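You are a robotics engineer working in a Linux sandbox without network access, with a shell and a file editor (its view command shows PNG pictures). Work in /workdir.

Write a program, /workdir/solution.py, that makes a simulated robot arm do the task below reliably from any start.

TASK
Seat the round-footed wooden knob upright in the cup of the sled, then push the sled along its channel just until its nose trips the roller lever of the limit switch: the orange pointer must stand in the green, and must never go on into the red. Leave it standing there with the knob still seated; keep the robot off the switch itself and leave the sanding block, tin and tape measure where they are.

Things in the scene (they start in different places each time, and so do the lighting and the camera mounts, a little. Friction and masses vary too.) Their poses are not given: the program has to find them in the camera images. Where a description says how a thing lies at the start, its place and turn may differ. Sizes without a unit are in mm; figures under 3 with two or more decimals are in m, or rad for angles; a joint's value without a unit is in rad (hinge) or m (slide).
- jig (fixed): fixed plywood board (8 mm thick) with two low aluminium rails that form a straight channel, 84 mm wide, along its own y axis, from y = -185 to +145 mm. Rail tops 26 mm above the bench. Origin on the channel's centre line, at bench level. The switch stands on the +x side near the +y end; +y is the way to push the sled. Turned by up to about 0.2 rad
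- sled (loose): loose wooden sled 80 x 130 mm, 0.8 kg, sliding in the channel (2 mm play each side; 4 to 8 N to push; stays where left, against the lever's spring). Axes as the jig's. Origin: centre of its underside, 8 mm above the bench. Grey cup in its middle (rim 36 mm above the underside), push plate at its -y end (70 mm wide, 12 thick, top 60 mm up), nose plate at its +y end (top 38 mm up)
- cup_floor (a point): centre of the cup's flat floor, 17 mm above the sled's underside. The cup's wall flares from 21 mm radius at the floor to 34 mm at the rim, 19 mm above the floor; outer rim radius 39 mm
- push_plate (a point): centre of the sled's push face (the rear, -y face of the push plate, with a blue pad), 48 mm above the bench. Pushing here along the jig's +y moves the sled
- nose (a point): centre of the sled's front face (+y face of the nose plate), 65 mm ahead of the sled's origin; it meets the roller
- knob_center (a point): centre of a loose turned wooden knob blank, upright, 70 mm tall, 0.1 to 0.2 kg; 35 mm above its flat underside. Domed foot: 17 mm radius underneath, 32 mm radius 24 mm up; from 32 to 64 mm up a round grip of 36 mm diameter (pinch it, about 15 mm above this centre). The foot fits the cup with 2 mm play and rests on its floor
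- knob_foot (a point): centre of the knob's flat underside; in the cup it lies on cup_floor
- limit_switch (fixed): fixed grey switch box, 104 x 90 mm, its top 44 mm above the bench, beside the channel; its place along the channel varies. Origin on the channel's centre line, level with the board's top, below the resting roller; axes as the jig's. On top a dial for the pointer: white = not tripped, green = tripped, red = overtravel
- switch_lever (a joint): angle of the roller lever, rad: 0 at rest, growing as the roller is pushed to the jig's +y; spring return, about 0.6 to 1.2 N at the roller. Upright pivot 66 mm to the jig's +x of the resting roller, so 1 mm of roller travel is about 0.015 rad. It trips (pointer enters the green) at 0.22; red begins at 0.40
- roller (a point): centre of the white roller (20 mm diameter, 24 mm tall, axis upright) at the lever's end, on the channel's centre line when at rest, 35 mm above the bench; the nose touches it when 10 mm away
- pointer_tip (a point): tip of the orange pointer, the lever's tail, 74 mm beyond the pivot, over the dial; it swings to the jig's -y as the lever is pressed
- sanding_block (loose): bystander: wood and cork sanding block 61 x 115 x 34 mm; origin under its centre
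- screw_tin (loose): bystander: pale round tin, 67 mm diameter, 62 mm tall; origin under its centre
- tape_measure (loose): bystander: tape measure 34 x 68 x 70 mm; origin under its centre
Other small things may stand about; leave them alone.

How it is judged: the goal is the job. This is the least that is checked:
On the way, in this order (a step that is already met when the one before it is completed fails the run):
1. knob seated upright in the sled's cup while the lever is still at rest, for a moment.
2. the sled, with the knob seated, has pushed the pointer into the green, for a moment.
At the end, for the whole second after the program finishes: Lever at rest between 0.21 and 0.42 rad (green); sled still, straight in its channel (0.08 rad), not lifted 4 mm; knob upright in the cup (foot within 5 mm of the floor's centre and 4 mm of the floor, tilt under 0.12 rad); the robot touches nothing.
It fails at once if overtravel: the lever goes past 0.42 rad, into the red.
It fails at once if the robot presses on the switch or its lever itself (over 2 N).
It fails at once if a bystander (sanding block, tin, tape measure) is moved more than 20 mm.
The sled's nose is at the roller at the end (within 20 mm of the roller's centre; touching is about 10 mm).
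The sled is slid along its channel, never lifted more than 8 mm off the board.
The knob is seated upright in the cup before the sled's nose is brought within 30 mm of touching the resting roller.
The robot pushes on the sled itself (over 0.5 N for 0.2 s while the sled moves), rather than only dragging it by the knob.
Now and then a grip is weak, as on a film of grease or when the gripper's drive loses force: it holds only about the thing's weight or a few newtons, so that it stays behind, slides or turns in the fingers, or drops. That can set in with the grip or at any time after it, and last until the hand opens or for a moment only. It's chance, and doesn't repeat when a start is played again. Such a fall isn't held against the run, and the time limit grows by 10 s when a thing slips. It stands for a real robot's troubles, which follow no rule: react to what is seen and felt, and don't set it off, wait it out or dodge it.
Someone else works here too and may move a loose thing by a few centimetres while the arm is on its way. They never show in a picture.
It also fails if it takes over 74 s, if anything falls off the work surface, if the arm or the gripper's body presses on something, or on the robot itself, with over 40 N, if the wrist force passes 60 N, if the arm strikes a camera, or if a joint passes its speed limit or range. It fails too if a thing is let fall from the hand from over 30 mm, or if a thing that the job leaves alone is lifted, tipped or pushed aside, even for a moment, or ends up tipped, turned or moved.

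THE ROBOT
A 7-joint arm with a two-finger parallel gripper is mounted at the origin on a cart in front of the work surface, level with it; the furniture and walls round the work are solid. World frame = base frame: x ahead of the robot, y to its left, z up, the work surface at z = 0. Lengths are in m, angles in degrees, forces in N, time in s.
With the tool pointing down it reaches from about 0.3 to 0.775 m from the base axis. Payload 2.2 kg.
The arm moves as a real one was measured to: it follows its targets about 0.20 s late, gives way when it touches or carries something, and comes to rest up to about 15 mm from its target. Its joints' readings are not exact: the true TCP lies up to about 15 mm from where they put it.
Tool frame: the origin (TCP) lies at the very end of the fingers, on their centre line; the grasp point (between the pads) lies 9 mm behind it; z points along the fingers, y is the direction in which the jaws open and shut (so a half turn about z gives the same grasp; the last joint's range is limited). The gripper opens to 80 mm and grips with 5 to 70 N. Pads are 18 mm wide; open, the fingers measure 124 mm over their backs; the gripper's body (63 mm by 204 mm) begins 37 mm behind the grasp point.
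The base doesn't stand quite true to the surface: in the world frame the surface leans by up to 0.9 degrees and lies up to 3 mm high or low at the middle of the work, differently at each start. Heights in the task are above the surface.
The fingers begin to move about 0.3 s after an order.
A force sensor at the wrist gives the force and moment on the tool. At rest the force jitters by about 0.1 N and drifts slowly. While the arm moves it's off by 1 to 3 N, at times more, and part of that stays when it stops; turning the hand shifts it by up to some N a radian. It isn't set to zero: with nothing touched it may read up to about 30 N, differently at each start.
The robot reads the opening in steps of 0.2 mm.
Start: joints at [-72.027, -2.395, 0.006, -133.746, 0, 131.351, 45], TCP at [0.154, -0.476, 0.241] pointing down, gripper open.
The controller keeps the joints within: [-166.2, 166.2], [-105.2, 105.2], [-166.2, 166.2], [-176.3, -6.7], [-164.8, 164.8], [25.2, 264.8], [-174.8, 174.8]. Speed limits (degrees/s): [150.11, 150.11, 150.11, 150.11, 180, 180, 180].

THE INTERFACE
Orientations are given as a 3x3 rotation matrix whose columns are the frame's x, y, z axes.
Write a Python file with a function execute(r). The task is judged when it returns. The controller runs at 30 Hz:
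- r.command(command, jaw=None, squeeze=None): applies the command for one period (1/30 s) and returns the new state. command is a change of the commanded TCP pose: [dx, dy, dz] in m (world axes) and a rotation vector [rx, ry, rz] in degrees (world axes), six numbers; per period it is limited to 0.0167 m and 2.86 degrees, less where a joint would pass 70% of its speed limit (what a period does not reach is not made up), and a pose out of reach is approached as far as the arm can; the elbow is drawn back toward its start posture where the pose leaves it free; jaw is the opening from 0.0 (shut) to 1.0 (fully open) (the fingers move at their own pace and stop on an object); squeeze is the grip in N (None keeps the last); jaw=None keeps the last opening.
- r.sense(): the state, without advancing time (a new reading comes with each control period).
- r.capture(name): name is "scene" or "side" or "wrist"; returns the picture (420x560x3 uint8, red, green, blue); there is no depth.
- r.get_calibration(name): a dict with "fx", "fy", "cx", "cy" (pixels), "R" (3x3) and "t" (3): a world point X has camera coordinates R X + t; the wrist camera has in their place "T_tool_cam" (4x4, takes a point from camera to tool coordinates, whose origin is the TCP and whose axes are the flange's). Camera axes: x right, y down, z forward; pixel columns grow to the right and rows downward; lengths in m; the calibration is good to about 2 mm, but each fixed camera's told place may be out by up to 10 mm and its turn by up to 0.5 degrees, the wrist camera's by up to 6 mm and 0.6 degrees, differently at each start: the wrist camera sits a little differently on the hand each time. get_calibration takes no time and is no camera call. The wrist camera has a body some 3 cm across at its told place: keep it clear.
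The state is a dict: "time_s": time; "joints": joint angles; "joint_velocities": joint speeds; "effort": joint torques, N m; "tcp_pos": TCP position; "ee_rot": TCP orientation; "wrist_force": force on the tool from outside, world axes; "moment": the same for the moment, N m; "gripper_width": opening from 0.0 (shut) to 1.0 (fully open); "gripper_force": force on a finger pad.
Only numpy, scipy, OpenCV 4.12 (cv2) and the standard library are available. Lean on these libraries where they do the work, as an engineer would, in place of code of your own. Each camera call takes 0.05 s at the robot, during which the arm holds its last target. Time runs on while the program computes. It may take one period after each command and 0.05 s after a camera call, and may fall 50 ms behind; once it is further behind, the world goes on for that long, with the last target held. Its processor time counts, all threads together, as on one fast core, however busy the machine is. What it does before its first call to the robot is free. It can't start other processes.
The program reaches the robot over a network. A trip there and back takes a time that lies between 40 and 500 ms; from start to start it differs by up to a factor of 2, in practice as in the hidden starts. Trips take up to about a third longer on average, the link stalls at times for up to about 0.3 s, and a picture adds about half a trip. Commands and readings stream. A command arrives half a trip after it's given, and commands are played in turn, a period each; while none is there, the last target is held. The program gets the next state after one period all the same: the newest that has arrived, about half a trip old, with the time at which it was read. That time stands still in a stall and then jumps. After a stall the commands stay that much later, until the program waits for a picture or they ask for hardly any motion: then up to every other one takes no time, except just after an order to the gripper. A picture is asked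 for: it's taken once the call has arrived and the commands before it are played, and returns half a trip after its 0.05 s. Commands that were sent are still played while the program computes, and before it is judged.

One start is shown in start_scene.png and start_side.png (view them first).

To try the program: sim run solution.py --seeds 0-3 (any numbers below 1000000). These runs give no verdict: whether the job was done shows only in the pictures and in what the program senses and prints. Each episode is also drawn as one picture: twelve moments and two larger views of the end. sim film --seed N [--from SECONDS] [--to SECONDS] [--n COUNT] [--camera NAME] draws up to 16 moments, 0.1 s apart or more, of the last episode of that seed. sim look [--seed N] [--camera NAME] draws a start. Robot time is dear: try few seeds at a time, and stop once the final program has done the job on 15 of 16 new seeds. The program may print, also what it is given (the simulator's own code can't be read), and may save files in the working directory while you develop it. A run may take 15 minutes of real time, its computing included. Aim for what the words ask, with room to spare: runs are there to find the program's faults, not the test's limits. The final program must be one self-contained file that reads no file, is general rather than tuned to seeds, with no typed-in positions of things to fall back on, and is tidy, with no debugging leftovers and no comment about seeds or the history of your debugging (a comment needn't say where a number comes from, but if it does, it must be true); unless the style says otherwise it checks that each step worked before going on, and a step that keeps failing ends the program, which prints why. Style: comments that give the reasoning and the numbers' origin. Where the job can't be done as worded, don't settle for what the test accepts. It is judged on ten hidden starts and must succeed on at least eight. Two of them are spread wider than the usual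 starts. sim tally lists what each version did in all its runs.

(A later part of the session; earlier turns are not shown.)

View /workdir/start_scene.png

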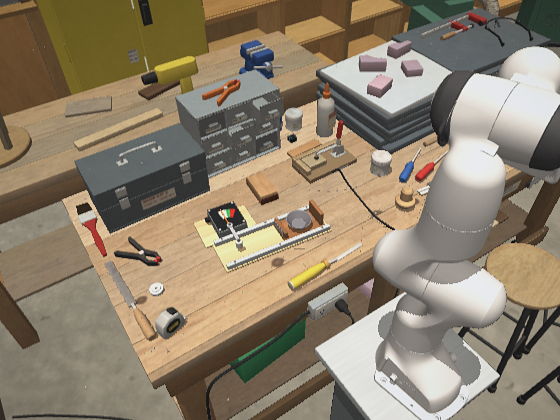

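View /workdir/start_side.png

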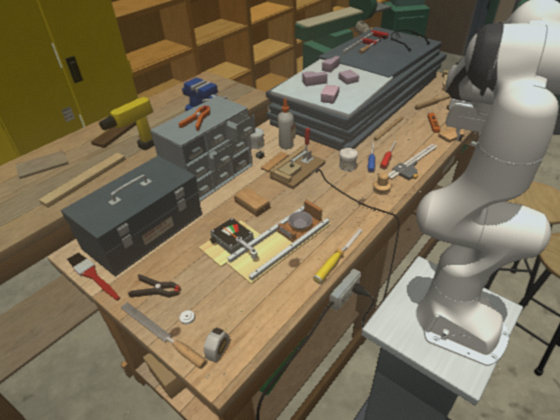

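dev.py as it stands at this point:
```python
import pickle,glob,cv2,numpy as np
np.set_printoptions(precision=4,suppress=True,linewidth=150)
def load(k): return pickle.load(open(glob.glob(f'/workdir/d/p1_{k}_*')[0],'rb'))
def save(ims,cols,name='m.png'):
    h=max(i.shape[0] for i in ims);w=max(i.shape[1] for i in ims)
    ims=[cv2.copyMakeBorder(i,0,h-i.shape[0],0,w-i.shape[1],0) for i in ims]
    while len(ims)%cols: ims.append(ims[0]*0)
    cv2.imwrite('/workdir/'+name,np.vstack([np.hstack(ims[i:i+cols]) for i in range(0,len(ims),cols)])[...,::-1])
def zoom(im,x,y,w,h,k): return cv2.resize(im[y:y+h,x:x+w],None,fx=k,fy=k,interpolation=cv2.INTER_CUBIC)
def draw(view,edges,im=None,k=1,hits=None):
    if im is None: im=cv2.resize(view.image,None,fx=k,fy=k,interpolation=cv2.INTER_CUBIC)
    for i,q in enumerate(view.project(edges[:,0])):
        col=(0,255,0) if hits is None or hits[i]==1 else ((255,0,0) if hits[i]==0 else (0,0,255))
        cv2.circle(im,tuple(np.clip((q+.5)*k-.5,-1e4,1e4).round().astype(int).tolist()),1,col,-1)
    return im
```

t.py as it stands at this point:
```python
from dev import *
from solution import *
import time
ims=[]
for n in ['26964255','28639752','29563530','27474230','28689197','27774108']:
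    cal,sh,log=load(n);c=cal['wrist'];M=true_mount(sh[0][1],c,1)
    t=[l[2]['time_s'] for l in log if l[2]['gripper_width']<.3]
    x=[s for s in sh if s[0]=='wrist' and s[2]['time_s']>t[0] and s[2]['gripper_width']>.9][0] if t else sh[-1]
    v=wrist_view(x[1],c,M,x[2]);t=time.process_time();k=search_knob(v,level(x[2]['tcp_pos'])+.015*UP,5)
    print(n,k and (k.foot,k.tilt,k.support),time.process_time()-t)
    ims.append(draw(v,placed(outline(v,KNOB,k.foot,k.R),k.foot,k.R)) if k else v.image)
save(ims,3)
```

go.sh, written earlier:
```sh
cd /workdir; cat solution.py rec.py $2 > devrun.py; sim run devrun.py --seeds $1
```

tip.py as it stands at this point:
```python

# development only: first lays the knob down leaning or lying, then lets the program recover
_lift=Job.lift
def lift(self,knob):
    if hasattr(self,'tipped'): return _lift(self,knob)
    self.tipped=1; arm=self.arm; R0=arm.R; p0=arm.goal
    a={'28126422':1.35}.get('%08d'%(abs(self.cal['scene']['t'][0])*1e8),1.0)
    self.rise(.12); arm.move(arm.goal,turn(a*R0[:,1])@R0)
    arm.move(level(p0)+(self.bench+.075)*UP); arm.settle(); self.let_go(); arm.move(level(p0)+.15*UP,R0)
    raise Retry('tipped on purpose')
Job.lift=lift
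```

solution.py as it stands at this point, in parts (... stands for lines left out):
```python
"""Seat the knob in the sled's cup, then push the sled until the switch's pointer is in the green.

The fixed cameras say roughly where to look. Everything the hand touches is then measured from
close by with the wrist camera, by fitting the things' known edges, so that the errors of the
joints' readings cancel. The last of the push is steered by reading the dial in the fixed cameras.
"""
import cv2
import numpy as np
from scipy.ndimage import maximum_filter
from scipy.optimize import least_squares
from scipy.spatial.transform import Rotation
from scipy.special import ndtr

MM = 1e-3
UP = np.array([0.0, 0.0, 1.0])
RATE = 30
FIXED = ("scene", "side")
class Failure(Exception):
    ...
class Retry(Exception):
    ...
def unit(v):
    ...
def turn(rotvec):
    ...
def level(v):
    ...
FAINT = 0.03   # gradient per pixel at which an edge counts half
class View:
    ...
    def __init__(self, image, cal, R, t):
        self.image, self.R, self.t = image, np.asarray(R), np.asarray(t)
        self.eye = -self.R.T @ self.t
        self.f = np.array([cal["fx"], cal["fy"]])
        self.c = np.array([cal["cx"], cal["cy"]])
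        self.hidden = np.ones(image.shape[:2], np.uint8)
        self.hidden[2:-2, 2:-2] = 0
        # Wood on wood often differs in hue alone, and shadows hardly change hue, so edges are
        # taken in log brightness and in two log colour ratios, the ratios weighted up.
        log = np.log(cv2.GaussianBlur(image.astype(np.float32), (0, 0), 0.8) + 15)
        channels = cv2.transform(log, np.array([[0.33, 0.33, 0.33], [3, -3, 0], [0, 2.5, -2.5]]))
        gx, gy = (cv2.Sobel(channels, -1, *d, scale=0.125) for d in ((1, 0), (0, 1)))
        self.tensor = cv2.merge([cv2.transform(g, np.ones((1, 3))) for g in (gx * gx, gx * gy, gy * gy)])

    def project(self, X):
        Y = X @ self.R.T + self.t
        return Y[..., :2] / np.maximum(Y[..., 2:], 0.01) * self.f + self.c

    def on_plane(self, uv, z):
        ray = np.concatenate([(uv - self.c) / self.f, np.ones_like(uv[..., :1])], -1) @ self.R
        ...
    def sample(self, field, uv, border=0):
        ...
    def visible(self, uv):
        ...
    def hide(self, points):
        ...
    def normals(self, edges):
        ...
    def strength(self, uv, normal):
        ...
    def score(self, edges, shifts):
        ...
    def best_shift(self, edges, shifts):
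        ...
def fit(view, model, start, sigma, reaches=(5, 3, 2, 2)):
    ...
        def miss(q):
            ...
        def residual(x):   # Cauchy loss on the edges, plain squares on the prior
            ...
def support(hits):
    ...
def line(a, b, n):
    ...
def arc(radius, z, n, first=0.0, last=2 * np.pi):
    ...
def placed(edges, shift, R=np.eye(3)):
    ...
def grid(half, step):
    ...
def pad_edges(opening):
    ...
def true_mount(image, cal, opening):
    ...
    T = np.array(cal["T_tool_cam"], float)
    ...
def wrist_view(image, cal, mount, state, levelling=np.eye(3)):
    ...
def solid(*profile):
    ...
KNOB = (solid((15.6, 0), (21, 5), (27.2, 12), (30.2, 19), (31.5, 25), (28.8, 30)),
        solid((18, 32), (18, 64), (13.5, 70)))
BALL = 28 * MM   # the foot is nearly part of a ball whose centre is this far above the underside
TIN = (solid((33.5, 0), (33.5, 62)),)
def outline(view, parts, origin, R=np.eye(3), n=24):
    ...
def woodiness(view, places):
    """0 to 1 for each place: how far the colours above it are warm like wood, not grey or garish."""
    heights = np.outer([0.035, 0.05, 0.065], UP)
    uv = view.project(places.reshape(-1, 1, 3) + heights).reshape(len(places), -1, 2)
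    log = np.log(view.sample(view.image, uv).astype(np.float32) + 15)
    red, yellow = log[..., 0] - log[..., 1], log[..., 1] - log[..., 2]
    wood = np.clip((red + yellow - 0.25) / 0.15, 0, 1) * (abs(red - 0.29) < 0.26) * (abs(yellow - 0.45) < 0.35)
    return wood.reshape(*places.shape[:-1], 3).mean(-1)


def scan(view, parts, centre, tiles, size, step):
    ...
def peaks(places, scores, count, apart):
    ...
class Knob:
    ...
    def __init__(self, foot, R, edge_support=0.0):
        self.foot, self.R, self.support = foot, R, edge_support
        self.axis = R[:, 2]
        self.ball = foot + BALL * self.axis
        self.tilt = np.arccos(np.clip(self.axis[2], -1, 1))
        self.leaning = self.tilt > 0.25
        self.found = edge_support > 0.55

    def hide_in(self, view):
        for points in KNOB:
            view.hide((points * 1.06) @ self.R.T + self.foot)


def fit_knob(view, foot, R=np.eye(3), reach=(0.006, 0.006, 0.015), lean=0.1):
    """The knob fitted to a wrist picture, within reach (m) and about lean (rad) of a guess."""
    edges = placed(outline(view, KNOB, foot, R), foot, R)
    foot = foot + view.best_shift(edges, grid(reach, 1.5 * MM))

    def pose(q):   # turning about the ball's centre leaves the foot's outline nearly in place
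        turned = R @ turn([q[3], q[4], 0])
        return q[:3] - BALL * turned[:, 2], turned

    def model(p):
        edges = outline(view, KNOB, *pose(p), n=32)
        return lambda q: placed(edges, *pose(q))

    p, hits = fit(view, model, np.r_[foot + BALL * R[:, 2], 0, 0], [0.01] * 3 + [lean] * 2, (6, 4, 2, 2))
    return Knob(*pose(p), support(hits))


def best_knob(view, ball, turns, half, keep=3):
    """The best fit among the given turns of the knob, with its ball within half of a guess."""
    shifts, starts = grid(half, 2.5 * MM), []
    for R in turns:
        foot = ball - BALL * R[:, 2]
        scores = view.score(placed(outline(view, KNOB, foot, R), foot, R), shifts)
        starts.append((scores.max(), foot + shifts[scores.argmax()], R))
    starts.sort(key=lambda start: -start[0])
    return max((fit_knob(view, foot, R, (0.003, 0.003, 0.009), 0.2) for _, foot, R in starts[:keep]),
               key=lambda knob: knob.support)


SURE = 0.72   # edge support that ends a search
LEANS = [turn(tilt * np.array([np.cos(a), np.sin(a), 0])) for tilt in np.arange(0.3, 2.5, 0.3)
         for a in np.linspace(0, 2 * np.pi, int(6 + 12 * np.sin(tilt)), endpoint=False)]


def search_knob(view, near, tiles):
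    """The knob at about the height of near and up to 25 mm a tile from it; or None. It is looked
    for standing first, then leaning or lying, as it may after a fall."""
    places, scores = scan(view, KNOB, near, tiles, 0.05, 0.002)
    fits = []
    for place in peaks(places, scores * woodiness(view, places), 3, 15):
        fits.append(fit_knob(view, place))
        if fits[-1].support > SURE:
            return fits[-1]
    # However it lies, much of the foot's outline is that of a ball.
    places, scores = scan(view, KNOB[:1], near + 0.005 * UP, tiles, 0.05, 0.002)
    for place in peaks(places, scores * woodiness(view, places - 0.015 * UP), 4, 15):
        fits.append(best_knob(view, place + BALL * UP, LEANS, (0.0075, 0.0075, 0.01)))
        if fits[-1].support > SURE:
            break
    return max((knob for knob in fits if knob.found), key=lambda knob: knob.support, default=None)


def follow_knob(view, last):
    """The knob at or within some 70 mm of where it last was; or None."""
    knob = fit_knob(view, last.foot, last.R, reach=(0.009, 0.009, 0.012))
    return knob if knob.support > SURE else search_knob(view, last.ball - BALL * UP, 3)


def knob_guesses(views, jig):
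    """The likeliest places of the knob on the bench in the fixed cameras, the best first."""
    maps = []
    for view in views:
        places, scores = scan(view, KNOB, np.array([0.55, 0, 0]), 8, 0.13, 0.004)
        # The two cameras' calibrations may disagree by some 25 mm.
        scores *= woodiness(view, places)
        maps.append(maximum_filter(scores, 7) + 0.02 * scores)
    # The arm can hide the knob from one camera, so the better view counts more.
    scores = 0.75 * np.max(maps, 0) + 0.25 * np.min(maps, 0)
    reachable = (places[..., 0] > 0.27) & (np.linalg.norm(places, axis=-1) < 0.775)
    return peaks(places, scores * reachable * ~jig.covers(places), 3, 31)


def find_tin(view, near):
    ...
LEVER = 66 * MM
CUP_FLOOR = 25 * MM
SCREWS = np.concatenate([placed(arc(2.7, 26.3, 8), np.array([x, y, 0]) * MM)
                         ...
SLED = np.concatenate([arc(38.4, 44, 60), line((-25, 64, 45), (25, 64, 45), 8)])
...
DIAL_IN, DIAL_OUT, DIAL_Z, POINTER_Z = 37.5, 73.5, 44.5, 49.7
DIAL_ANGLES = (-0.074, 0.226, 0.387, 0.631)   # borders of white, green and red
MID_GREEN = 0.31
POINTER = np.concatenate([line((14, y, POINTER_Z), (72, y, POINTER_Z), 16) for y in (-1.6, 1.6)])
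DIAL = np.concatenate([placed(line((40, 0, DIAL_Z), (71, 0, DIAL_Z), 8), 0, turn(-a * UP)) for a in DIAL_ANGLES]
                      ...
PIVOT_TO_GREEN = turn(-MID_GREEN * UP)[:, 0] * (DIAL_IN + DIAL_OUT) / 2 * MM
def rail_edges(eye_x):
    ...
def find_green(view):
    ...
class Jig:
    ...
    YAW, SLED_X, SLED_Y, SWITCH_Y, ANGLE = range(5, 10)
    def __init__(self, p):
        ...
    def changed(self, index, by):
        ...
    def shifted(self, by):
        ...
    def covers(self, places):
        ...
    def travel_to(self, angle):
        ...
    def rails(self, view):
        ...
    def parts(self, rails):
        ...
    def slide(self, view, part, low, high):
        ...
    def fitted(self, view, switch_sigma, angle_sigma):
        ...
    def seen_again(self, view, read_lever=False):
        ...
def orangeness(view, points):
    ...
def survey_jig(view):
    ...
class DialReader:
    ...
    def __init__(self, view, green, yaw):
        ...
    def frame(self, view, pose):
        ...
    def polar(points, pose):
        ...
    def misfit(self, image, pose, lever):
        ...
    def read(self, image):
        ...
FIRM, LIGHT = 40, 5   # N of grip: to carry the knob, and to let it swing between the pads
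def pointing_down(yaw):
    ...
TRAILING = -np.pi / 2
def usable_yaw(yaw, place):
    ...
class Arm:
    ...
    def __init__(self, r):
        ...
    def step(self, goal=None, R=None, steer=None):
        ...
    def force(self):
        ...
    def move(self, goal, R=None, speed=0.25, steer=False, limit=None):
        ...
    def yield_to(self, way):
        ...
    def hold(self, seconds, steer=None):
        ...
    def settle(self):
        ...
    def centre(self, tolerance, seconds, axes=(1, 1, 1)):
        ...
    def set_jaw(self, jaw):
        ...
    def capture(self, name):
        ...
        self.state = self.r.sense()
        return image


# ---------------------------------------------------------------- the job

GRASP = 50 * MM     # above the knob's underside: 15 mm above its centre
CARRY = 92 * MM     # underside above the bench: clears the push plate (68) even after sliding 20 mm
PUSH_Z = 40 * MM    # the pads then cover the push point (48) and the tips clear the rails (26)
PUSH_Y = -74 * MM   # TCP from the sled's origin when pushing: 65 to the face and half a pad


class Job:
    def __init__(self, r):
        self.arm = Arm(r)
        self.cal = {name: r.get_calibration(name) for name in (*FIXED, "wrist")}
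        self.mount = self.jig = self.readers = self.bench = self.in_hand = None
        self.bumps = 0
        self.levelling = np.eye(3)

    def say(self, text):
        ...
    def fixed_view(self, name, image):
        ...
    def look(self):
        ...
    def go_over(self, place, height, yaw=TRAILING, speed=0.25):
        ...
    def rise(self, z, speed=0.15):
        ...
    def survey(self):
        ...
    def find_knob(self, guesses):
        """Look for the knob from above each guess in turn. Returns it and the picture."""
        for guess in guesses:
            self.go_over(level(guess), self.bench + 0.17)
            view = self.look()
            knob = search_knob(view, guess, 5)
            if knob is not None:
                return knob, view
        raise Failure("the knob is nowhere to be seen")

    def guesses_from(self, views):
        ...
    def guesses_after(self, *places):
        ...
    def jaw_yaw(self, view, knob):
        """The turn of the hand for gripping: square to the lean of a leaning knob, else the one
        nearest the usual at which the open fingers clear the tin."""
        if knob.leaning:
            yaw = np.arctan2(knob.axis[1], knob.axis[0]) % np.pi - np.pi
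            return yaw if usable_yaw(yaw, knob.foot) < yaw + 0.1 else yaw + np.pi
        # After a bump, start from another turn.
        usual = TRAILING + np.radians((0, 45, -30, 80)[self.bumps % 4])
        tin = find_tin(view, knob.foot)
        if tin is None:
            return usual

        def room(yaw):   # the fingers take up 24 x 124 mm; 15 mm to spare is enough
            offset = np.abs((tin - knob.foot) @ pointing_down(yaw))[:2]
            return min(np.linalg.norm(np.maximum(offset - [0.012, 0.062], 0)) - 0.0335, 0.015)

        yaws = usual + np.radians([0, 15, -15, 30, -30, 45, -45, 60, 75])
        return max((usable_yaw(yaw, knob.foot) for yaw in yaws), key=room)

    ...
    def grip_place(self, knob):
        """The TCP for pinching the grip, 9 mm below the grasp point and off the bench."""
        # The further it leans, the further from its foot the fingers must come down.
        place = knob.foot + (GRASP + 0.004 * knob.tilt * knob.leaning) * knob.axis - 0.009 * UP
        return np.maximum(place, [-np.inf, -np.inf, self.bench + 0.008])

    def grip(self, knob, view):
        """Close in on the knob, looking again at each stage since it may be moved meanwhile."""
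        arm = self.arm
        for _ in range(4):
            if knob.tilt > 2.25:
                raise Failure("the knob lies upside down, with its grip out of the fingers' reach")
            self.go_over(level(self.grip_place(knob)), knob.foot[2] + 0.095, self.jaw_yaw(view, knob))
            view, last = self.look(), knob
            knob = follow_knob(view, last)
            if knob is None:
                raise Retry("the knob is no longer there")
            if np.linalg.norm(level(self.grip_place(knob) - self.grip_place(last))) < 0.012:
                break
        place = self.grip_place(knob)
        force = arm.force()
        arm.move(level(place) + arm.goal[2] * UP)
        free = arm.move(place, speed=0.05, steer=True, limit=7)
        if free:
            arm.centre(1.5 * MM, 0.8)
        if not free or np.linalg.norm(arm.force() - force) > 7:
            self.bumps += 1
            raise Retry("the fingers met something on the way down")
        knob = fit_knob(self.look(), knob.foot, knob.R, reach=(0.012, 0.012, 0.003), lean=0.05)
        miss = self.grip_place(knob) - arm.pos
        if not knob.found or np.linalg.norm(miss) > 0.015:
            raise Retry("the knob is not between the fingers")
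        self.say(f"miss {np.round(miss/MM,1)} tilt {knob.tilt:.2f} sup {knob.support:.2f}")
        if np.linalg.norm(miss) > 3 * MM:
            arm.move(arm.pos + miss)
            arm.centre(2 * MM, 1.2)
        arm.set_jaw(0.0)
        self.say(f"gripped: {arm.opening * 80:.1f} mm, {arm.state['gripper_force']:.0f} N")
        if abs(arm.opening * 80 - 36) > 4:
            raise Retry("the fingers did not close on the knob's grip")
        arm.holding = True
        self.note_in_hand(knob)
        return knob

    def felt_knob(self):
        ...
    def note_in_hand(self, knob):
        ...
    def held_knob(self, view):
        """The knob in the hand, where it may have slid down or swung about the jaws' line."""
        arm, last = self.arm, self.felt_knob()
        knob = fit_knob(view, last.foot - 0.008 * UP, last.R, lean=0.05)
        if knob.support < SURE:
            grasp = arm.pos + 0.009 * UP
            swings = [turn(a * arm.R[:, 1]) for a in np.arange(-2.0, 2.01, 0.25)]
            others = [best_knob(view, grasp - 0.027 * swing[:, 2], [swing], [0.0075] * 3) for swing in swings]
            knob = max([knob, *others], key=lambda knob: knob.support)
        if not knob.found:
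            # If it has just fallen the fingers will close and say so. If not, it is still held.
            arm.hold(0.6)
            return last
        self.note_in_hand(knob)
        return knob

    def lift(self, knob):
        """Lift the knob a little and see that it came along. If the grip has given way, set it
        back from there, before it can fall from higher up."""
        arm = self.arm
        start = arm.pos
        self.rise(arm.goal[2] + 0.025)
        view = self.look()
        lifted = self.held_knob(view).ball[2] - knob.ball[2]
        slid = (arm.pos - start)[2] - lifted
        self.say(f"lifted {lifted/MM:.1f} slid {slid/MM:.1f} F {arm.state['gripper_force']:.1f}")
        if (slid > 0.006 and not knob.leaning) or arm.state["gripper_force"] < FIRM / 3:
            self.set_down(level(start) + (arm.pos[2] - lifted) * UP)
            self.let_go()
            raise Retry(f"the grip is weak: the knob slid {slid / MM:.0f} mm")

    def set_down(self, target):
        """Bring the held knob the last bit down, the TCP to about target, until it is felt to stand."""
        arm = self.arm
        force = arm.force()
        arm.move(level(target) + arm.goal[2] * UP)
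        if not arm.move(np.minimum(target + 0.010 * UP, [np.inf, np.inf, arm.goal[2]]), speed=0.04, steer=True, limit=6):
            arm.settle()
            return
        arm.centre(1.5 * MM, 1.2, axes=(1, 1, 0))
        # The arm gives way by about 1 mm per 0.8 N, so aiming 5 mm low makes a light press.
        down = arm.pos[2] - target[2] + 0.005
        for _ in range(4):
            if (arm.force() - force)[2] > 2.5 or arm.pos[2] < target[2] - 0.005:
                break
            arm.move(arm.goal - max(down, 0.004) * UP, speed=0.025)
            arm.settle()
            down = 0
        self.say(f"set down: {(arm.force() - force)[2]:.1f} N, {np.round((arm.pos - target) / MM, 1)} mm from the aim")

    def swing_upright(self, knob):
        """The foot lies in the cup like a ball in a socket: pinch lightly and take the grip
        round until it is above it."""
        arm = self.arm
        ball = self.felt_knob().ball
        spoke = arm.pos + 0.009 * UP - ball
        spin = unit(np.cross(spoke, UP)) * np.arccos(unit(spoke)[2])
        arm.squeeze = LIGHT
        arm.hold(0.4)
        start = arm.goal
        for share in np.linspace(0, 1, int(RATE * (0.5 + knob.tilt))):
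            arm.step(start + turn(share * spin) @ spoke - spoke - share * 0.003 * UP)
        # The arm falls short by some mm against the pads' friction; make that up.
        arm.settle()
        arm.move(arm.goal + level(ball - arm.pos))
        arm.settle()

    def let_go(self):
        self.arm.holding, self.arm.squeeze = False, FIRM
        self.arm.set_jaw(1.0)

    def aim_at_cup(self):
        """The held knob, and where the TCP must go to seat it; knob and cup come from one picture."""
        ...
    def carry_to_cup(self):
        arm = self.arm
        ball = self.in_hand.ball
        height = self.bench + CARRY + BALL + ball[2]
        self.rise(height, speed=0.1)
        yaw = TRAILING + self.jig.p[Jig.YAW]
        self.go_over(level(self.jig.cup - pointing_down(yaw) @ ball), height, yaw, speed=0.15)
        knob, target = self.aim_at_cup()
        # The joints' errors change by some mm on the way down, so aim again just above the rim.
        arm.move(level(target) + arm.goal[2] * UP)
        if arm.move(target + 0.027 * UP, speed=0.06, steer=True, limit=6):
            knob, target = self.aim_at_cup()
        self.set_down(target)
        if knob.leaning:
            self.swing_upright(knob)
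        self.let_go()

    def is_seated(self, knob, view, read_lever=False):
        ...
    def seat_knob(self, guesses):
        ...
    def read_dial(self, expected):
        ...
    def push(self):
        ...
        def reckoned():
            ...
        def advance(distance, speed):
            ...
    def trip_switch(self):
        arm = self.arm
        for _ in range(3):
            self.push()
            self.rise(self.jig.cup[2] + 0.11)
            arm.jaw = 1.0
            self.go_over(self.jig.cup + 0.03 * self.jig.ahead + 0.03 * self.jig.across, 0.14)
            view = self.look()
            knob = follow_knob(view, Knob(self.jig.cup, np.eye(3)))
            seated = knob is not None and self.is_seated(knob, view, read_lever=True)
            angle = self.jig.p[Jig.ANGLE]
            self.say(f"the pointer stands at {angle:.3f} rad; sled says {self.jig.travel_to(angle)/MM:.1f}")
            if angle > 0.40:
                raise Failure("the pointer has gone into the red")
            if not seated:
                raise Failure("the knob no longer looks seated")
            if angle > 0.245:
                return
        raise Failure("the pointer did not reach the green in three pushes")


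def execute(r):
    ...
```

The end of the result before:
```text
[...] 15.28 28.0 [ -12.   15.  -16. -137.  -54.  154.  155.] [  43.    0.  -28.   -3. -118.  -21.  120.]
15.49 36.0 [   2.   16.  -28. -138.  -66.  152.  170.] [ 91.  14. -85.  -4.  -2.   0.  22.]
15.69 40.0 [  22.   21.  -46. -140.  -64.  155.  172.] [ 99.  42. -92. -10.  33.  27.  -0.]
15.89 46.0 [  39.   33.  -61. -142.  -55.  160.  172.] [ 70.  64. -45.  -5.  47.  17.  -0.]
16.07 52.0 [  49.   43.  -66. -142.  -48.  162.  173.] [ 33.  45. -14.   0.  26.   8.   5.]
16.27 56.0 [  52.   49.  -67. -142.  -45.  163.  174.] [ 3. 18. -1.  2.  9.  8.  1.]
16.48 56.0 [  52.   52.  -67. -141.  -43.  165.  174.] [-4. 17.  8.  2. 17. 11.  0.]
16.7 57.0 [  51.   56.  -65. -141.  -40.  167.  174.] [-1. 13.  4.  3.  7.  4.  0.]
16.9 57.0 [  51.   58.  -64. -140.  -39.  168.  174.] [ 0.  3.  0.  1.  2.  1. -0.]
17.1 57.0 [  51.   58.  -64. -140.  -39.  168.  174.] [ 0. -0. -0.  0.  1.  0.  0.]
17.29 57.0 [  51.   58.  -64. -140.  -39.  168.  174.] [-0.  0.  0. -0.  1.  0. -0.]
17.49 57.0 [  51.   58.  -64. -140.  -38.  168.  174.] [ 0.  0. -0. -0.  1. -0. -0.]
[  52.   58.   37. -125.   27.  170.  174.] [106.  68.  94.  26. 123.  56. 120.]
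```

```bash
cd /workdir; python3 - <<'E'
s=open('solution.py').read()
def rep(a,b):
    global s
    assert s.count(a)==1,(s.count(a),a)
    s=s.replace(a,b)
def between(a,b,new):
    global s
    i=s.index(a);j=s.index(b,i);s=s[:i]+new+s[j:]
between("    def swing_upright","    def let_go","")
rep("""        if knob.leaning:
            self.swing_upright(knob)
""","")
rep("""        # The further it leans, the further from its foot the fingers must come down.
        place = knob.foot + (GRASP + 0.004 * knob.tilt * knob.leaning) * knob.axis - 0.009 * UP
""","""        place = knob.foot + (GRASP_END if knob.leaning else GRASP) * knob.axis - 0.009 * UP
""")
rep("CARRY = 92","GRASP_END = 65 * MM   # for a leaning knob: only half the pads touch, so it can swing between them\nCARRY = 92")
between("    def lift(self","    def set_down",'''    def lift(self, knob):
        """Lift the knob a little and see that it came along. If the grip has given way, set it
        back from there, before it can fall from higher up."""
        arm = self.arm
        start = arm.pos
        self.rise(arm.goal[2] + 0.028)
        if knob.leaning:
            self.let_hang()
            return
        lifted = self.held_knob(self.look()).ball[2] - knob.ball[2]
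        slid = (arm.pos - start)[2] - lifted
        self.say(f"lifted {lifted/MM:.1f} slid {slid/MM:.1f} F {arm.state['gripper_force']:.1f}")
        if slid > 0.006 or arm.state["gripper_force"] < FIRM / 3:
            self.set_down(level(start) + (arm.pos[2] - lifted) * UP)
            self.let_go()
            raise Retry(f"the grip is weak: the knob slid {slid / MM:.0f} mm")

    def let_hang(self):
        """Ease the pinch on a leaning knob, so that its heavy foot swings down."""
        arm = self.arm
        arm.squeeze = LIGHT
        for _ in range(3):
            arm.hold(0.8)
            k=self.held_knob(self.look())
            self.say(f"hang {k.tilt:.2f} {k.support:.2f} {np.round((arm.pos-k.foot)/MM,1)}")
            if not k.leaning:
                break
        arm.squeeze = FIRM
        arm.hold(0.3)

''')
rep("grasp - 0.027 * swing[:, 2], [swing], [0.0075] * 3)","grasp - 0.031 * swing[:, 2], [swing], [0.01] * 3, 1)")
rep("        self.found = edge_support > 0.55\n","        # With any lean allowed, clutter matches more easily.\n        self.found = edge_support > (0.62 if self.leaning else 0.55)\n")
rep("""            knob = search_knob(view, guess, 5)
""","""            knob = search_knob(view, guess, 7)
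""")
open('solution.py','w').write(s)
t=open('tip.py').read().replace("a={'28126422':1.35}.get('%08d'%(abs(self.cal['scene']['t'][0])*1e8),1.0)","a=-1.05")
t+="\nJob.trip_switch=lambda s:None\n"
open('tip.py','w').write(t)
E
cat > t.py <<'E'
from dev import *
from solution import *
import time
for n in ['26964255','28126422','27774108']:
    cal,sh,log=load(n);c=cal['wrist'];M=true_mount(sh[0][1],c,1);ims=[]
    for x in [s for s in sh if s[0]=='wrist' and s[2]['time_s']>17 and s[2]['gripper_width']>.9 and s[2]['tcp_pos'][2]>.08]:
        v=wrist_view(x[1],c,M,x[2]);t=time.process_time();k=search_knob(v,level(x[2]['tcp_pos'])+.015*UP,7)
        print(n,round(x[2]['time_s'],1),k and (k.foot,round(k.tilt,2),round(k.support,2)),round(time.process_time()-t,2))
        im=draw(v,placed(outline(v,KNOB,k.foot,k.R),k.foot,k.R)) if k else v.image
        ims.append(cv2.resize(im,None,fx=.55,fy=.55,interpolation=cv2.INTER_AREA))
    save(ims,6,f'm{n[:4]}.png')
cv2.imwrite('m.png',np.vstack([cv2.imread(f'm{n}.png') for n in(2696,2812,2777)]))
E
python3 t.py; cp d/p1_26964255_r.pkl d/p1_a_r.pkl; cp d/p1_28126422_r.pkl d/p1_b_r.pkl; cp d/p1_27774108_r.pkl d/p1_c_r.pkl;  bash go.sh 104 tip.py | grep -v drawn
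```

View /workdir/m.png

```text
26964255 18.6 None 1.72
26964255 21.2 (array([ 0.4902, -0.2824,  0.062 ]), np.float64(2.27), 0.64) 1.71
26964255 21.4 (array([ 0.3719, -0.468 ,  0.0736]), np.float64(2.52), 0.66) 1.74
26964255 24.1 None 1.66
26964255 27.3 None 1.74
26964255 29.6 None 1.6
26964255 32.3 None 1.7
26964255 35.6 None 1.55
26964255 38.9 (array([ 0.2827, -0.0051,  0.05  ]), np.float64(0.82), 0.71) 1.76
26964255 42.5 None 1.71
26964255 42.7 None 1.59
26964255 46.2 None 1.66
26964255 46.4 None 1.67
26964255 50.6 None 1.48
26964255 53.0 None 1.39
26964255 56.6 None 1.54
26964255 56.8 None 1.9
26964255 60.0 None 1.62
26964255 60.2 None 1.58
26964255 63.4 (array([ 0.2821, -0.0083,  0.0509]), np.float64(0.82), 0.71) 1.64
26964255 66.8 None 1.79
26964255 67.0 None 1.61
28126422 21.7 None 1.63
28126422 22.0 None 1.57
28126422 24.7 None 1.52
28126422 25.0 None 1.68
28126422 28.4 None 1.74
28126422 30.4 None 1.67
28126422 32.4 None 1.93
28126422 55.8 (array([0.5157, 0.0001, 0.0814]), np.float64(2.43), 0.66) 1.84
28126422 56.0 (array([0.5126, 0.0016, 0.0383]), np.float64(0.64), 0.63) 1.43
27774108 20.0 (array([ 0.4365, -0.276 ,  0.0294]), np.float64(1.28), 0.97) 0.83
27774108 20.2 (array([ 0.4365, -0.2762,  0.0296]), np.float64(1.28), 0.95) 0.79
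27774108 22.1 None 1.71
27774108 22.3 (array([ 0.4388, -0.2732,  0.0307]), np.float64(1.27), 0.87) 0.84
27774108 45.1 None 1.57
27774108 48.5 (array([ 0.5357, -0.0113,  0.0456]), np.float64(1.21), 0.72) 1.69
27774108 50.6 None 1.88
27774108 68.4 None 1.89
27774108 71.8 (array([ 0.5387, -0.0313,  0.0522]), np.float64(1.28), 0.86) 0.66
27774108 75.1 None 1.43
27774108 78.0 (array([ 0.3564, -0.3502,  0.0306]), np.float64(0.83), 0.67) 1.66
seed 104: ran (47.02 s, 3.31 s of it while the program computed)
  peaks (forces smoothed over 0.04 s; joint_speed as a share of its limit): {'wrist_N': 5.99, 'joint_speed': 0.36}
  printed:
      4.9 s  jig found; the sled has 121 mm to go
     12.2 s  miss [-0.5  2.2 -0.9] tilt 0.04 sup 0.97
     13.3 s  gripped: 35.0 mm, 40 N
     19.5 s  tipped on purpose
     27.0 s  miss [1.3 2.3 0.2] tilt 0.97 sup 0.80
     28.1 s  gripped: 34.4 mm, 40 N
     30.1 s  hang 0.42 1.00 [  0.5 -31.6  47.3]
     32.1 s  hang 0.42 0.97 [  0.5 -31.6  47.4]
     33.7 s  hang 0.41 1.00 [  0.4 -31.5  47.9]
     37.9 s  over the cup; in hand [ -2.1 -33.9  51.8] tilt 0.40 sup 0.94 moved [-1.3  4.  -1.6] 1.00
     39.5 s  over the cup; in hand [ -2.5 -32.9  49.6] tilt 0.41 sup 1.00 moved [-0.1  1.3 -0. ] 0.91
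     42.4 s  set down: 3.0 N, [-0.2 -0.7 -0.5] mm from the aim
     45.4 s  knob [0.7 1.6 0.2] mm from the cup's floor, tilted 0.02 rad sup 0.95 [0.86 1.   0.95 0.   0.  ]
     45.4 s  done: the knob is seated and the pointer is in the green
    rec 28689197
1 run
```

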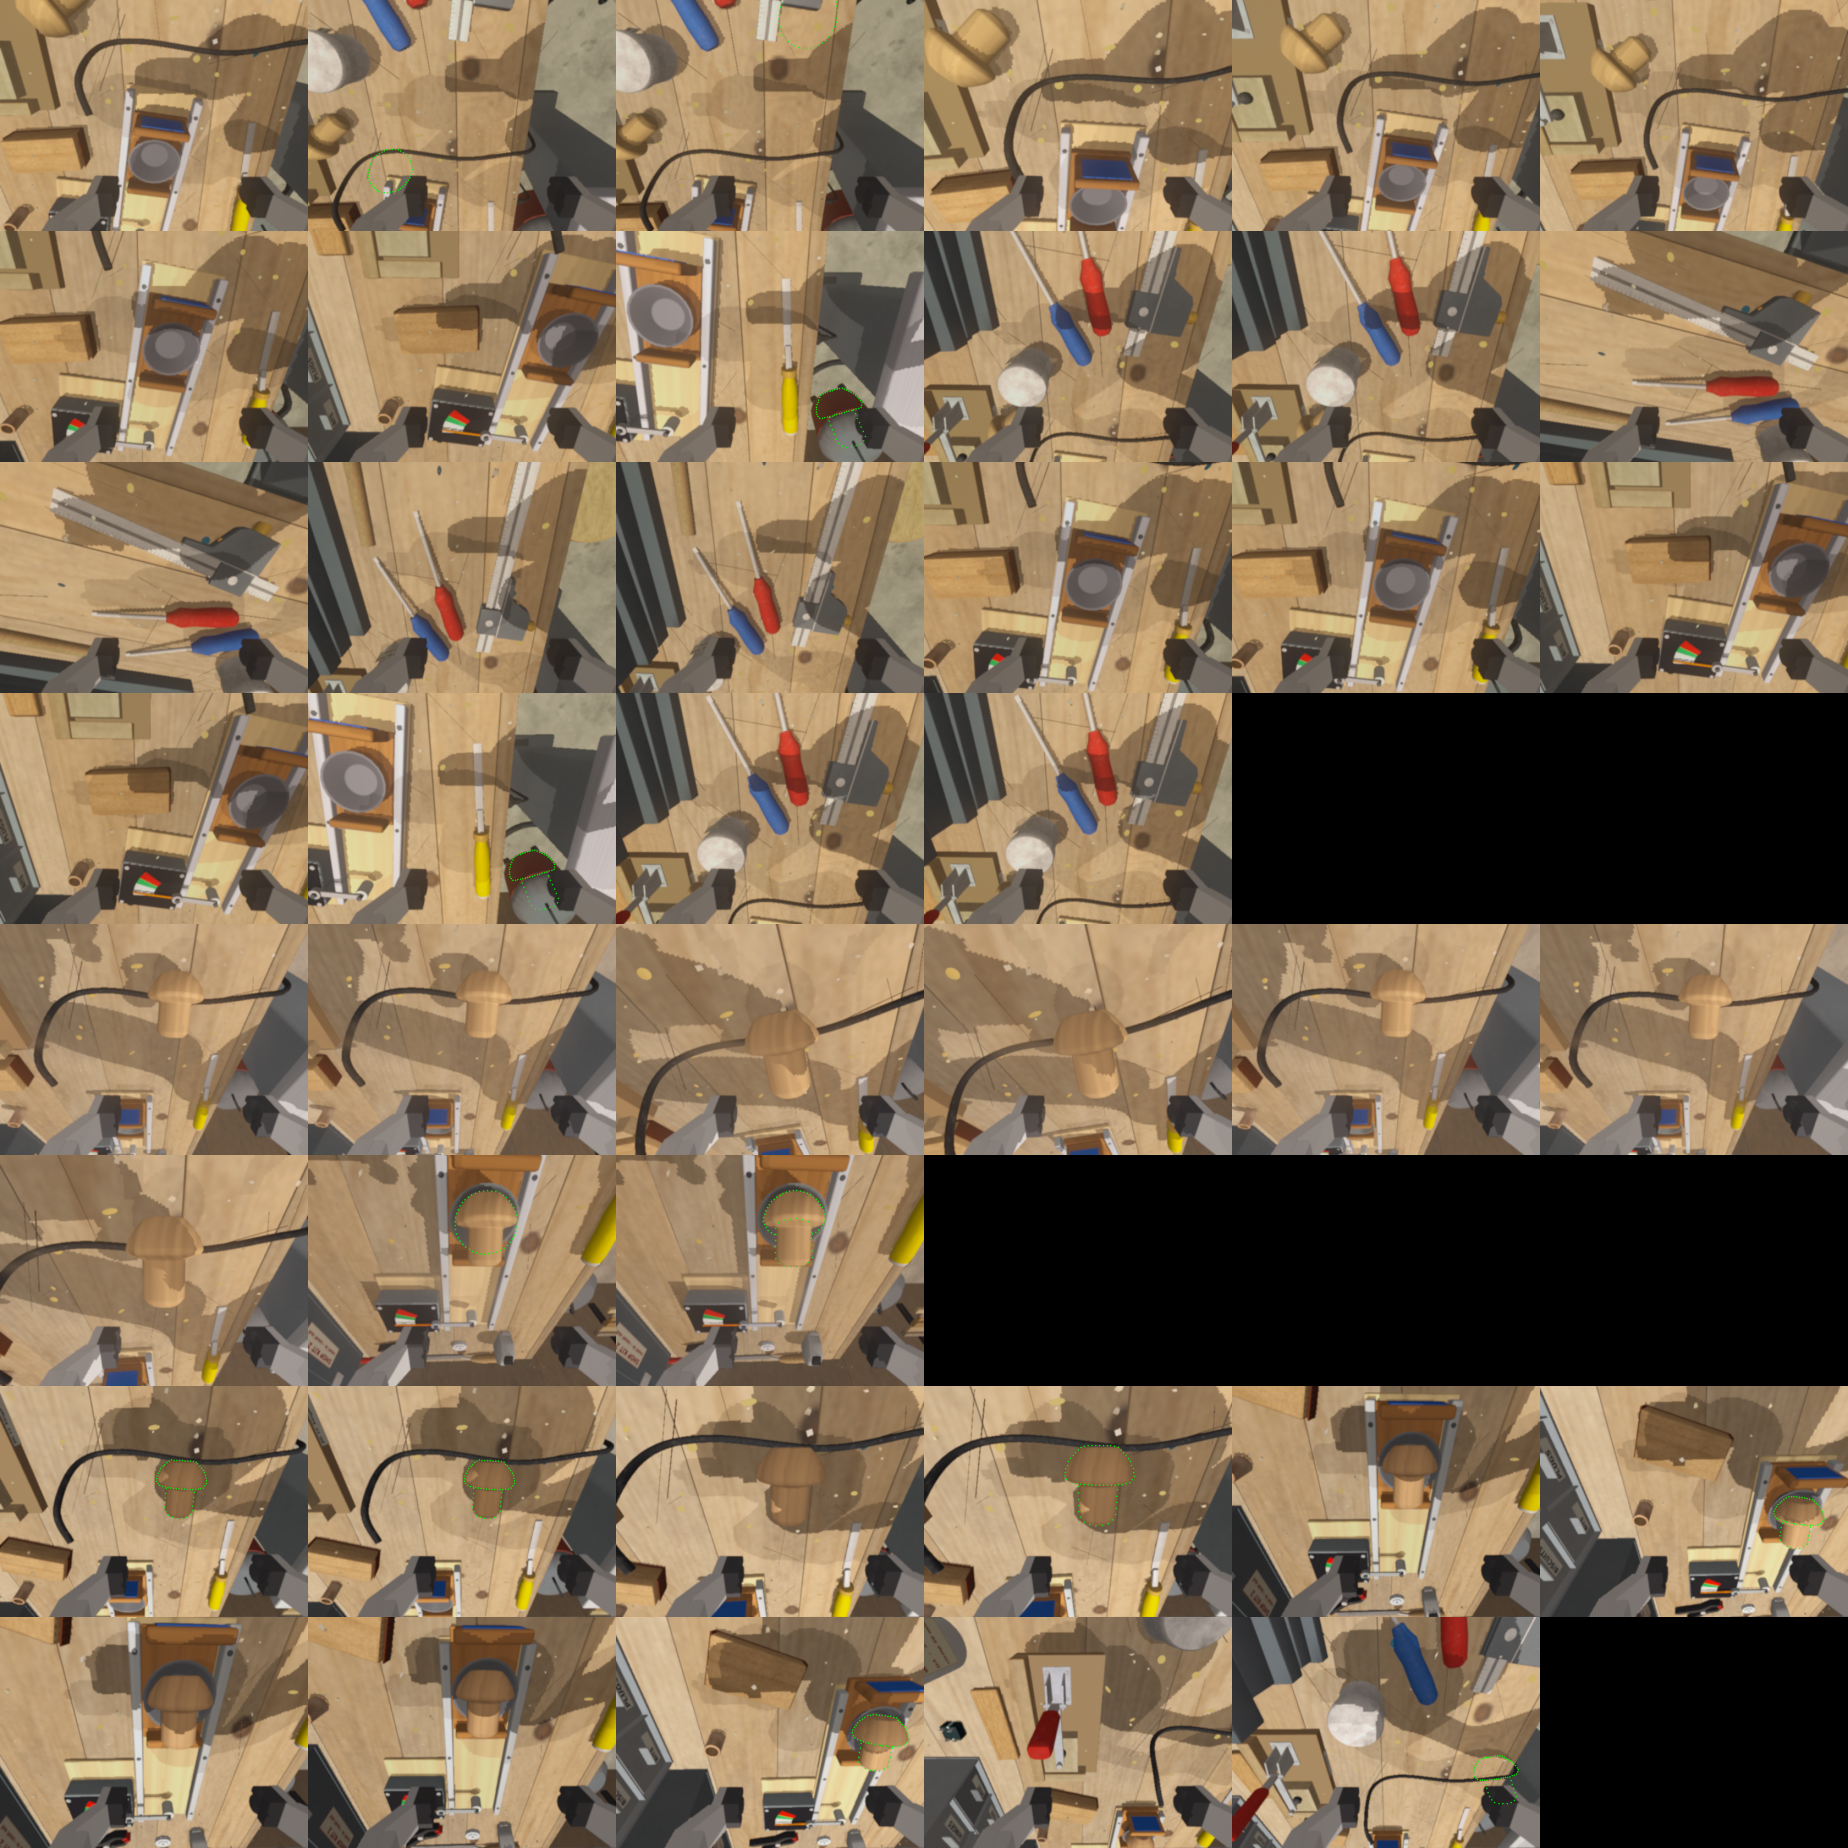

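```bash
cd /workdir; python3 - <<'E'
s=open('solution.py').read()
def rep(a,b):
    global s
    assert s.count(a)==1,(s.count(a),a)
    s=s.replace(a,b)
def between(a,b,new):
    global s
    i=s.index(a);j=s.index(b,i);s=s[:i]+new+s[j:]
rep("import cv2\n","from functools import cached_property\n\nimport cv2\n")
rep("""        channels = cv2.transform(log, np.array([[0.33, 0.33, 0.33], [3, -3, 0], [0, 2.5, -2.5]]))
""","""        self.hue = -np.diff(log)   # log of red / green and of green / blue
        channels = cv2.transform(log, np.array([[0.33, 0.33, 0.33], [3, -3, 0], [0, 2.5, -2.5]]))
""")
rep("""    def project(self, X):""","""    @cached_property
    def coarse(self):
        \"\"\"The same view at a quarter of the size, where a rough guess already meets its edges.\"\"\"
        small = cv2.resize(self.image, None, fx=0.25, fy=0.25, interpolation=cv2.INTER_AREA)
        cal = dict(zip(("fx", "fy", "cx", "cy"), np.r_[self.f / 4, (self.c - 1.5) / 4]))
        view = View(small, cal, self.R, self.t)
        view.hidden = self.hidden[2::4, 2::4].copy()
        return view

    def project(self, X):""")
rep("""    log = np.log(view.sample(view.image, uv).astype(np.float32) + 15)
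    red, yellow = log[..., 0] - log[..., 1], log[..., 1] - log[..., 2]
""","""    red, yellow = cv2.split(view.sample(view.hue, uv))
""")
between("        self.found = edge_support","    def hide_in","        self.found = edge_support > 0.55\n\n")
rep("        # With any lean allowed, clutter matches more easily.\n","")
rep("""    def hide_in(self, view):""","""    def hue_in(self, view):
        points = np.concatenate(KNOB)[::7] * [0.7, 0.7, 0.9] + 0.003 * UP
        return np.median(view.sample(view.hue, view.project(points @ self.R.T + self.foot)[None])[0], 0)

    def hide_in(self, view):""")
between("def best_knob","def knob_guesses",'''def best_knob(view, ball, turns, half, keep=3):
    """The best fit among the given turns of the knob, with its ball within half of a guess."""
    shifts, starts = grid(half, 3 * MM), []
    for R in turns:
        foot = ball - BALL * R[:, 2]
        scores = view.coarse.score(placed(outline(view, KNOB, foot, R, n=16), foot, R), shifts)
        starts.append((scores.max(), foot + shifts[scores.argmax()], R))
    starts.sort(key=lambda start: -start[0])
    rough = [fit_knob(view.coarse, foot, R, (0, 0, 0), 0.3, (2, 1.5, 1)) for _, foot, R in starts[:keep]]
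    return max((fit_knob(view, knob.foot, knob.R, (0.003, 0.003, 0.009), 0.2) for knob in rough),
               key=lambda knob: knob.support)


SURE = 0.72   # edge support that ends a search
LEANS = [turn(tilt * np.array([np.cos(a), np.sin(a), 0])) for tilt in np.arange(0.3, 2.5, 0.3)
         for a in np.linspace(0, 2 * np.pi, int(6 + 12 * np.sin(tilt)), endpoint=False)]


def search_knob(view, near, tiles, hue=None):
    """The knob at about the height of near and up to 25 mm a tile from it; or None. It is looked
    for standing first. Once its hue is known it may have fallen, and any lean is tried too."""
    places, scores = scan(view, KNOB, near, tiles, 0.05, 0.002)
    fits = []
    for place in peaks(places, scores * woodiness(view, places), 3, 15):
        fits.append(fit_knob(view, place))
        if fits[-1].support > SURE and not fits[-1].leaning:
            return fits[-1]
    fits = [knob for knob in fits if knob.found]
    if hue is not None:
        uv = view.project(places + 0.035 * UP)
        alike = np.exp(-np.sum((view.sample(view.hue, uv) - hue) ** 2, -1) / 0.1 ** 2) * view.visible(uv)
        for place in peaks(places, cv2.GaussianBlur(alike, (0, 0), 8), 4, 25):
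            knob = best_knob(view, place + 0.035 * UP, LEANS, (0.018, 0.018, 0))
            # With any lean allowed, clutter matches more easily, so more is asked.
            if knob.support > SURE and np.linalg.norm(knob.hue_in(view) - hue) < 0.12:
                fits.append(knob)
                break
    return max(fits, key=lambda knob: knob.support, default=None)


def follow_knob(view, last, hue):
    """The knob at or within some 70 mm of where it last was; or None."""
    knob = fit_knob(view, last.foot, last.R, reach=(0.009, 0.009, 0.012))
    return knob if knob.support > SURE else search_knob(view, last.ball - BALL * UP, 3, hue)


''')
rep("reach=(0.006, 0.006, 0.015), lean=0.1):","reach=(0.006, 0.006, 0.015), lean=0.1, pixels=(6, 4, 2, 2)):")
rep("[0.01] * 3 + [lean] * 2, (6, 4, 2, 2))","[0.01] * 3 + [lean] * 2, pixels)")
rep("follow_knob(view, last)\n","follow_knob(view, last, self.hue)\n")
rep("np.eye(3)))\n            seated","np.eye(3)), self.hue)\n            seated")
rep("search_knob(view, guess, 7)","search_knob(view, guess, 7, self.hue)")
rep("self.in_hand = None","self.hue = self.in_hand = None")
rep("""        knob = fit_knob(self.look(), knob.foot, knob.R, reach=(0.012, 0.012, 0.003), lean=0.05)
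""","""        view = self.look()
        knob = fit_knob(view, knob.foot, knob.R, reach=(0.012, 0.012, 0.003), lean=0.05)
""")
rep("""        self.say(f"miss {""","""        self.hue = knob.hue_in(view)
        self.say(f"miss {""")
rep("[swing], [0.01] * 3, 1)","[swing], [0.009] * 3, 1)")
open('solution.py','w').write(s)
E
cat > t.py <<'E'
from dev import *
from solution import *
import time
for n in ['a','b','c','28639752']:
    cal,sh,log=load(n);c=cal['wrist'];M=true_mount(sh[0][1],c,1);ims=[]
    x=[s for s in sh if s[0]=='wrist' and s[2]['tcp_pos'][2]<.06][0];v=wrist_view(x[1],c,M,x[2]);hue=fit_knob(v,x[2]['tcp_pos']-.041*UP).hue_in(v);print(hue)
    for x in [s for s in sh if s[0]=='wrist' and s[2]['time_s']>17 and s[2]['gripper_width']>.9 and s[2]['tcp_pos'][2]>.08]:
        v=wrist_view(x[1],c,M,x[2]);t=time.process_time();k=search_knob(v,level(x[2]['tcp_pos'])+.015*UP,7,hue)
        print(n,round(x[2]['time_s'],1),k and (k.foot,round(k.tilt,2),round(k.support,2),k.hue_in(v)-hue),round(time.process_time()-t,2))
        im=draw(v,placed(outline(v,KNOB,k.foot,k.R),k.foot,k.R)) if k else v.image
        ims.append(cv2.resize(im,None,fx=.55,fy=.55,interpolation=cv2.INTER_AREA))
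    save(ims,6,f'm{n[:4]}.png')
cv2.imwrite('m.png',np.vstack([cv2.imread(f'm{n}.png') for n in('a','b','c','2863')]))
E
python3 t.py
```

```text
[0.2288 0.4021]
a 18.6 None 1.27
a 21.2 None 1.36
a 21.4 None 1.1
a 24.1 None 1.11
a 27.3 (array([ 0.6355, -0.3021,  0.0445]), np.float64(1.89), 0.73, array([-0.0247,  0.0104], dtype=float32)) 0.63
a 29.6 (array([ 0.6348, -0.3023,  0.0431]), np.float64(1.87), 0.9, array([-0.0266,  0.0101], dtype=float32)) 0.69
a 32.3 None 1.38
a 35.6 None 1.29
a 38.9 None 1.16
a 42.5 None 1.32
a 42.7 None 1.21
a 46.2 None 1.35
a 46.4 None 1.51
a 50.6 None 1.38
a 53.0 None 1.38
a 56.6 None 1.37
a 56.8 None 1.53
a 60.0 None 1.5
a 60.2 None 1.07
a 63.4 None 1.53
a 66.8 None 1.46
a 67.0 None 1.39
[0.2464 0.3392]
b 21.7 (array([ 0.4238, -0.3093,  0.0178]), np.float64(1.05), 0.89, array([-0.0148,  0.0013], dtype=float32)) 0.47
b 22.0 (array([ 0.4237, -0.3096,  0.0179]), np.float64(1.05), 0.89, array([-0.0153,  0.0005], dtype=float32)) 0.46
b 24.7 None 1.03
b 25.0 None 0.86
b 28.4 (array([ 0.4237, -0.3098,  0.018 ]), np.float64(1.06), 0.87, array([-0.0174,  0.001 ], dtype=float32)) 0.51
b 30.4 (array([ 0.4235, -0.3099,  0.0176]), np.float64(1.05), 0.84, array([-0.0172,  0.0015], dtype=float32)) 0.43
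b 32.4 None 0.65
b 55.8 (array([ 0.5143, -0.0059,  0.0467]), np.float64(1.04), 0.88, array([-0.0031,  0.007 ], dtype=float32)) 0.49
b 56.0 (array([ 0.5144, -0.0062,  0.0473]), np.float64(1.04), 0.88, array([-0.0031,  0.0066], dtype=float32)) 0.52
[0.2567 0.332 ]
c 20.0 (array([ 0.4365, -0.276 ,  0.0294]), np.float64(1.28), 0.97, array([0.0061, 0.0058], dtype=float32)) 0.49
c 20.2 (array([ 0.4365, -0.2762,  0.0296]), np.float64(1.28), 0.95, array([0.0056, 0.0081], dtype=float32)) 0.45
c 22.1 (array([ 0.439 , -0.2728,  0.0303]), np.float64(1.27), 0.83, array([0.0021, 0.0056], dtype=float32)) 0.4
c 22.3 (array([ 0.4388, -0.2732,  0.0307]), np.float64(1.27), 0.87, array([0.0026, 0.0045], dtype=float32)) 0.4
c 45.1 None 1.13
c 48.5 (array([ 0.5389, -0.0131,  0.0508]), np.float64(1.3), 0.88, array([-0.0038,  0.0019], dtype=float32)) 0.39
c 50.6 None 1.04
c 68.4 None 1.17
c 71.8 None 1.37
c 75.1 None 1.47
c 78.0 None 1.31
[0.22   0.3616]
28639752 20.1 (array([ 0.5701, -0.0222,  0.0849]), np.float64(2.58), 0.77, array([0.0001, 0.0127], dtype=float32)) 0.47
```

```bash
cd /workdir; sed -i 's/grid(half, 3 \* MM), \[\]/grid(half, 3.5 * MM), []/; s/LEANS, (0.018, 0.018, 0))/LEANS, (0.021, 0.021, 0.007))/; s/\[swing\], \[0.009\] \* 3, 1)/[swing], [0.0105] * 3, 1)/' solution.py; python3 t.py | grep -v '^a.*None' | cut -c1-100
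```

```text
[0.2288 0.4021]
a 18.6 (array([ 0.6464, -0.3018,  0.024 ]), np.float64(1.76), 0.76, array([-0.0299,  0.0058], dtype=
a 24.1 (array([ 0.6344, -0.2991,  0.0482]), np.float64(2.0), 0.75, array([-0.0294,  0.0045], dtype=f
a 27.3 (array([ 0.6347, -0.3021,  0.0465]), np.float64(1.95), 0.85, array([-0.0257,  0.0116], dtype=
a 29.6 (array([ 0.634 , -0.3021,  0.0461]), np.float64(1.99), 0.86, array([-0.0276,  0.0102], dtype=
[0.2464 0.3392]
b 21.7 (array([ 0.4238, -0.3093,  0.0177]), np.float64(1.05), 0.89, array([-0.0149,  0.0012], dtype=
b 22.0 (array([ 0.4237, -0.3096,  0.0179]), np.float64(1.05), 0.89, array([-0.0154,  0.0005], dtype=
b 24.7 None 1.39
b 25.0 None 1.32
b 28.4 (array([ 0.4237, -0.3098,  0.018 ]), np.float64(1.06), 0.87, array([-0.0174,  0.001 ], dtype=
b 30.4 (array([ 0.4235, -0.3099,  0.0176]), np.float64(1.05), 0.85, array([-0.017 ,  0.0013], dtype=
b 32.4 None 1.55
b 55.8 (array([ 0.5143, -0.0059,  0.0467]), np.float64(1.04), 0.89, array([-0.0031,  0.0066], dtype=
b 56.0 None 2.7
[0.2567 0.332 ]
c 20.0 (array([ 0.4365, -0.276 ,  0.0294]), np.float64(1.28), 0.97, array([0.0062, 0.0059], dtype=fl
c 20.2 (array([ 0.4365, -0.2762,  0.0296]), np.float64(1.28), 0.95, array([0.0056, 0.0081], dtype=fl
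c 22.1 (array([ 0.439 , -0.2728,  0.0303]), np.float64(1.27), 0.83, array([0.0021, 0.0056], dtype=fl
c 22.3 (array([ 0.4388, -0.2732,  0.0308]), np.float64(1.27), 0.86, array([0.0026, 0.0045], dtype=fl
c 45.1 None 2.57
c 48.5 (array([ 0.5389, -0.0131,  0.0508]), np.float64(1.3), 0.87, array([-0.0038,  0.002 ], dtype=f
c 50.6 None 2.26
c 68.4 None 2.37
c 71.8 None 2.5
c 75.1 None 1.86
c 78.0 None 2.17
[0.22   0.3616]
28639752 20.1 (array([ 0.561 , -0.0319,  0.0823]), np.float64(2.21), 0.74, array([-0.0005,  0.0141],
```

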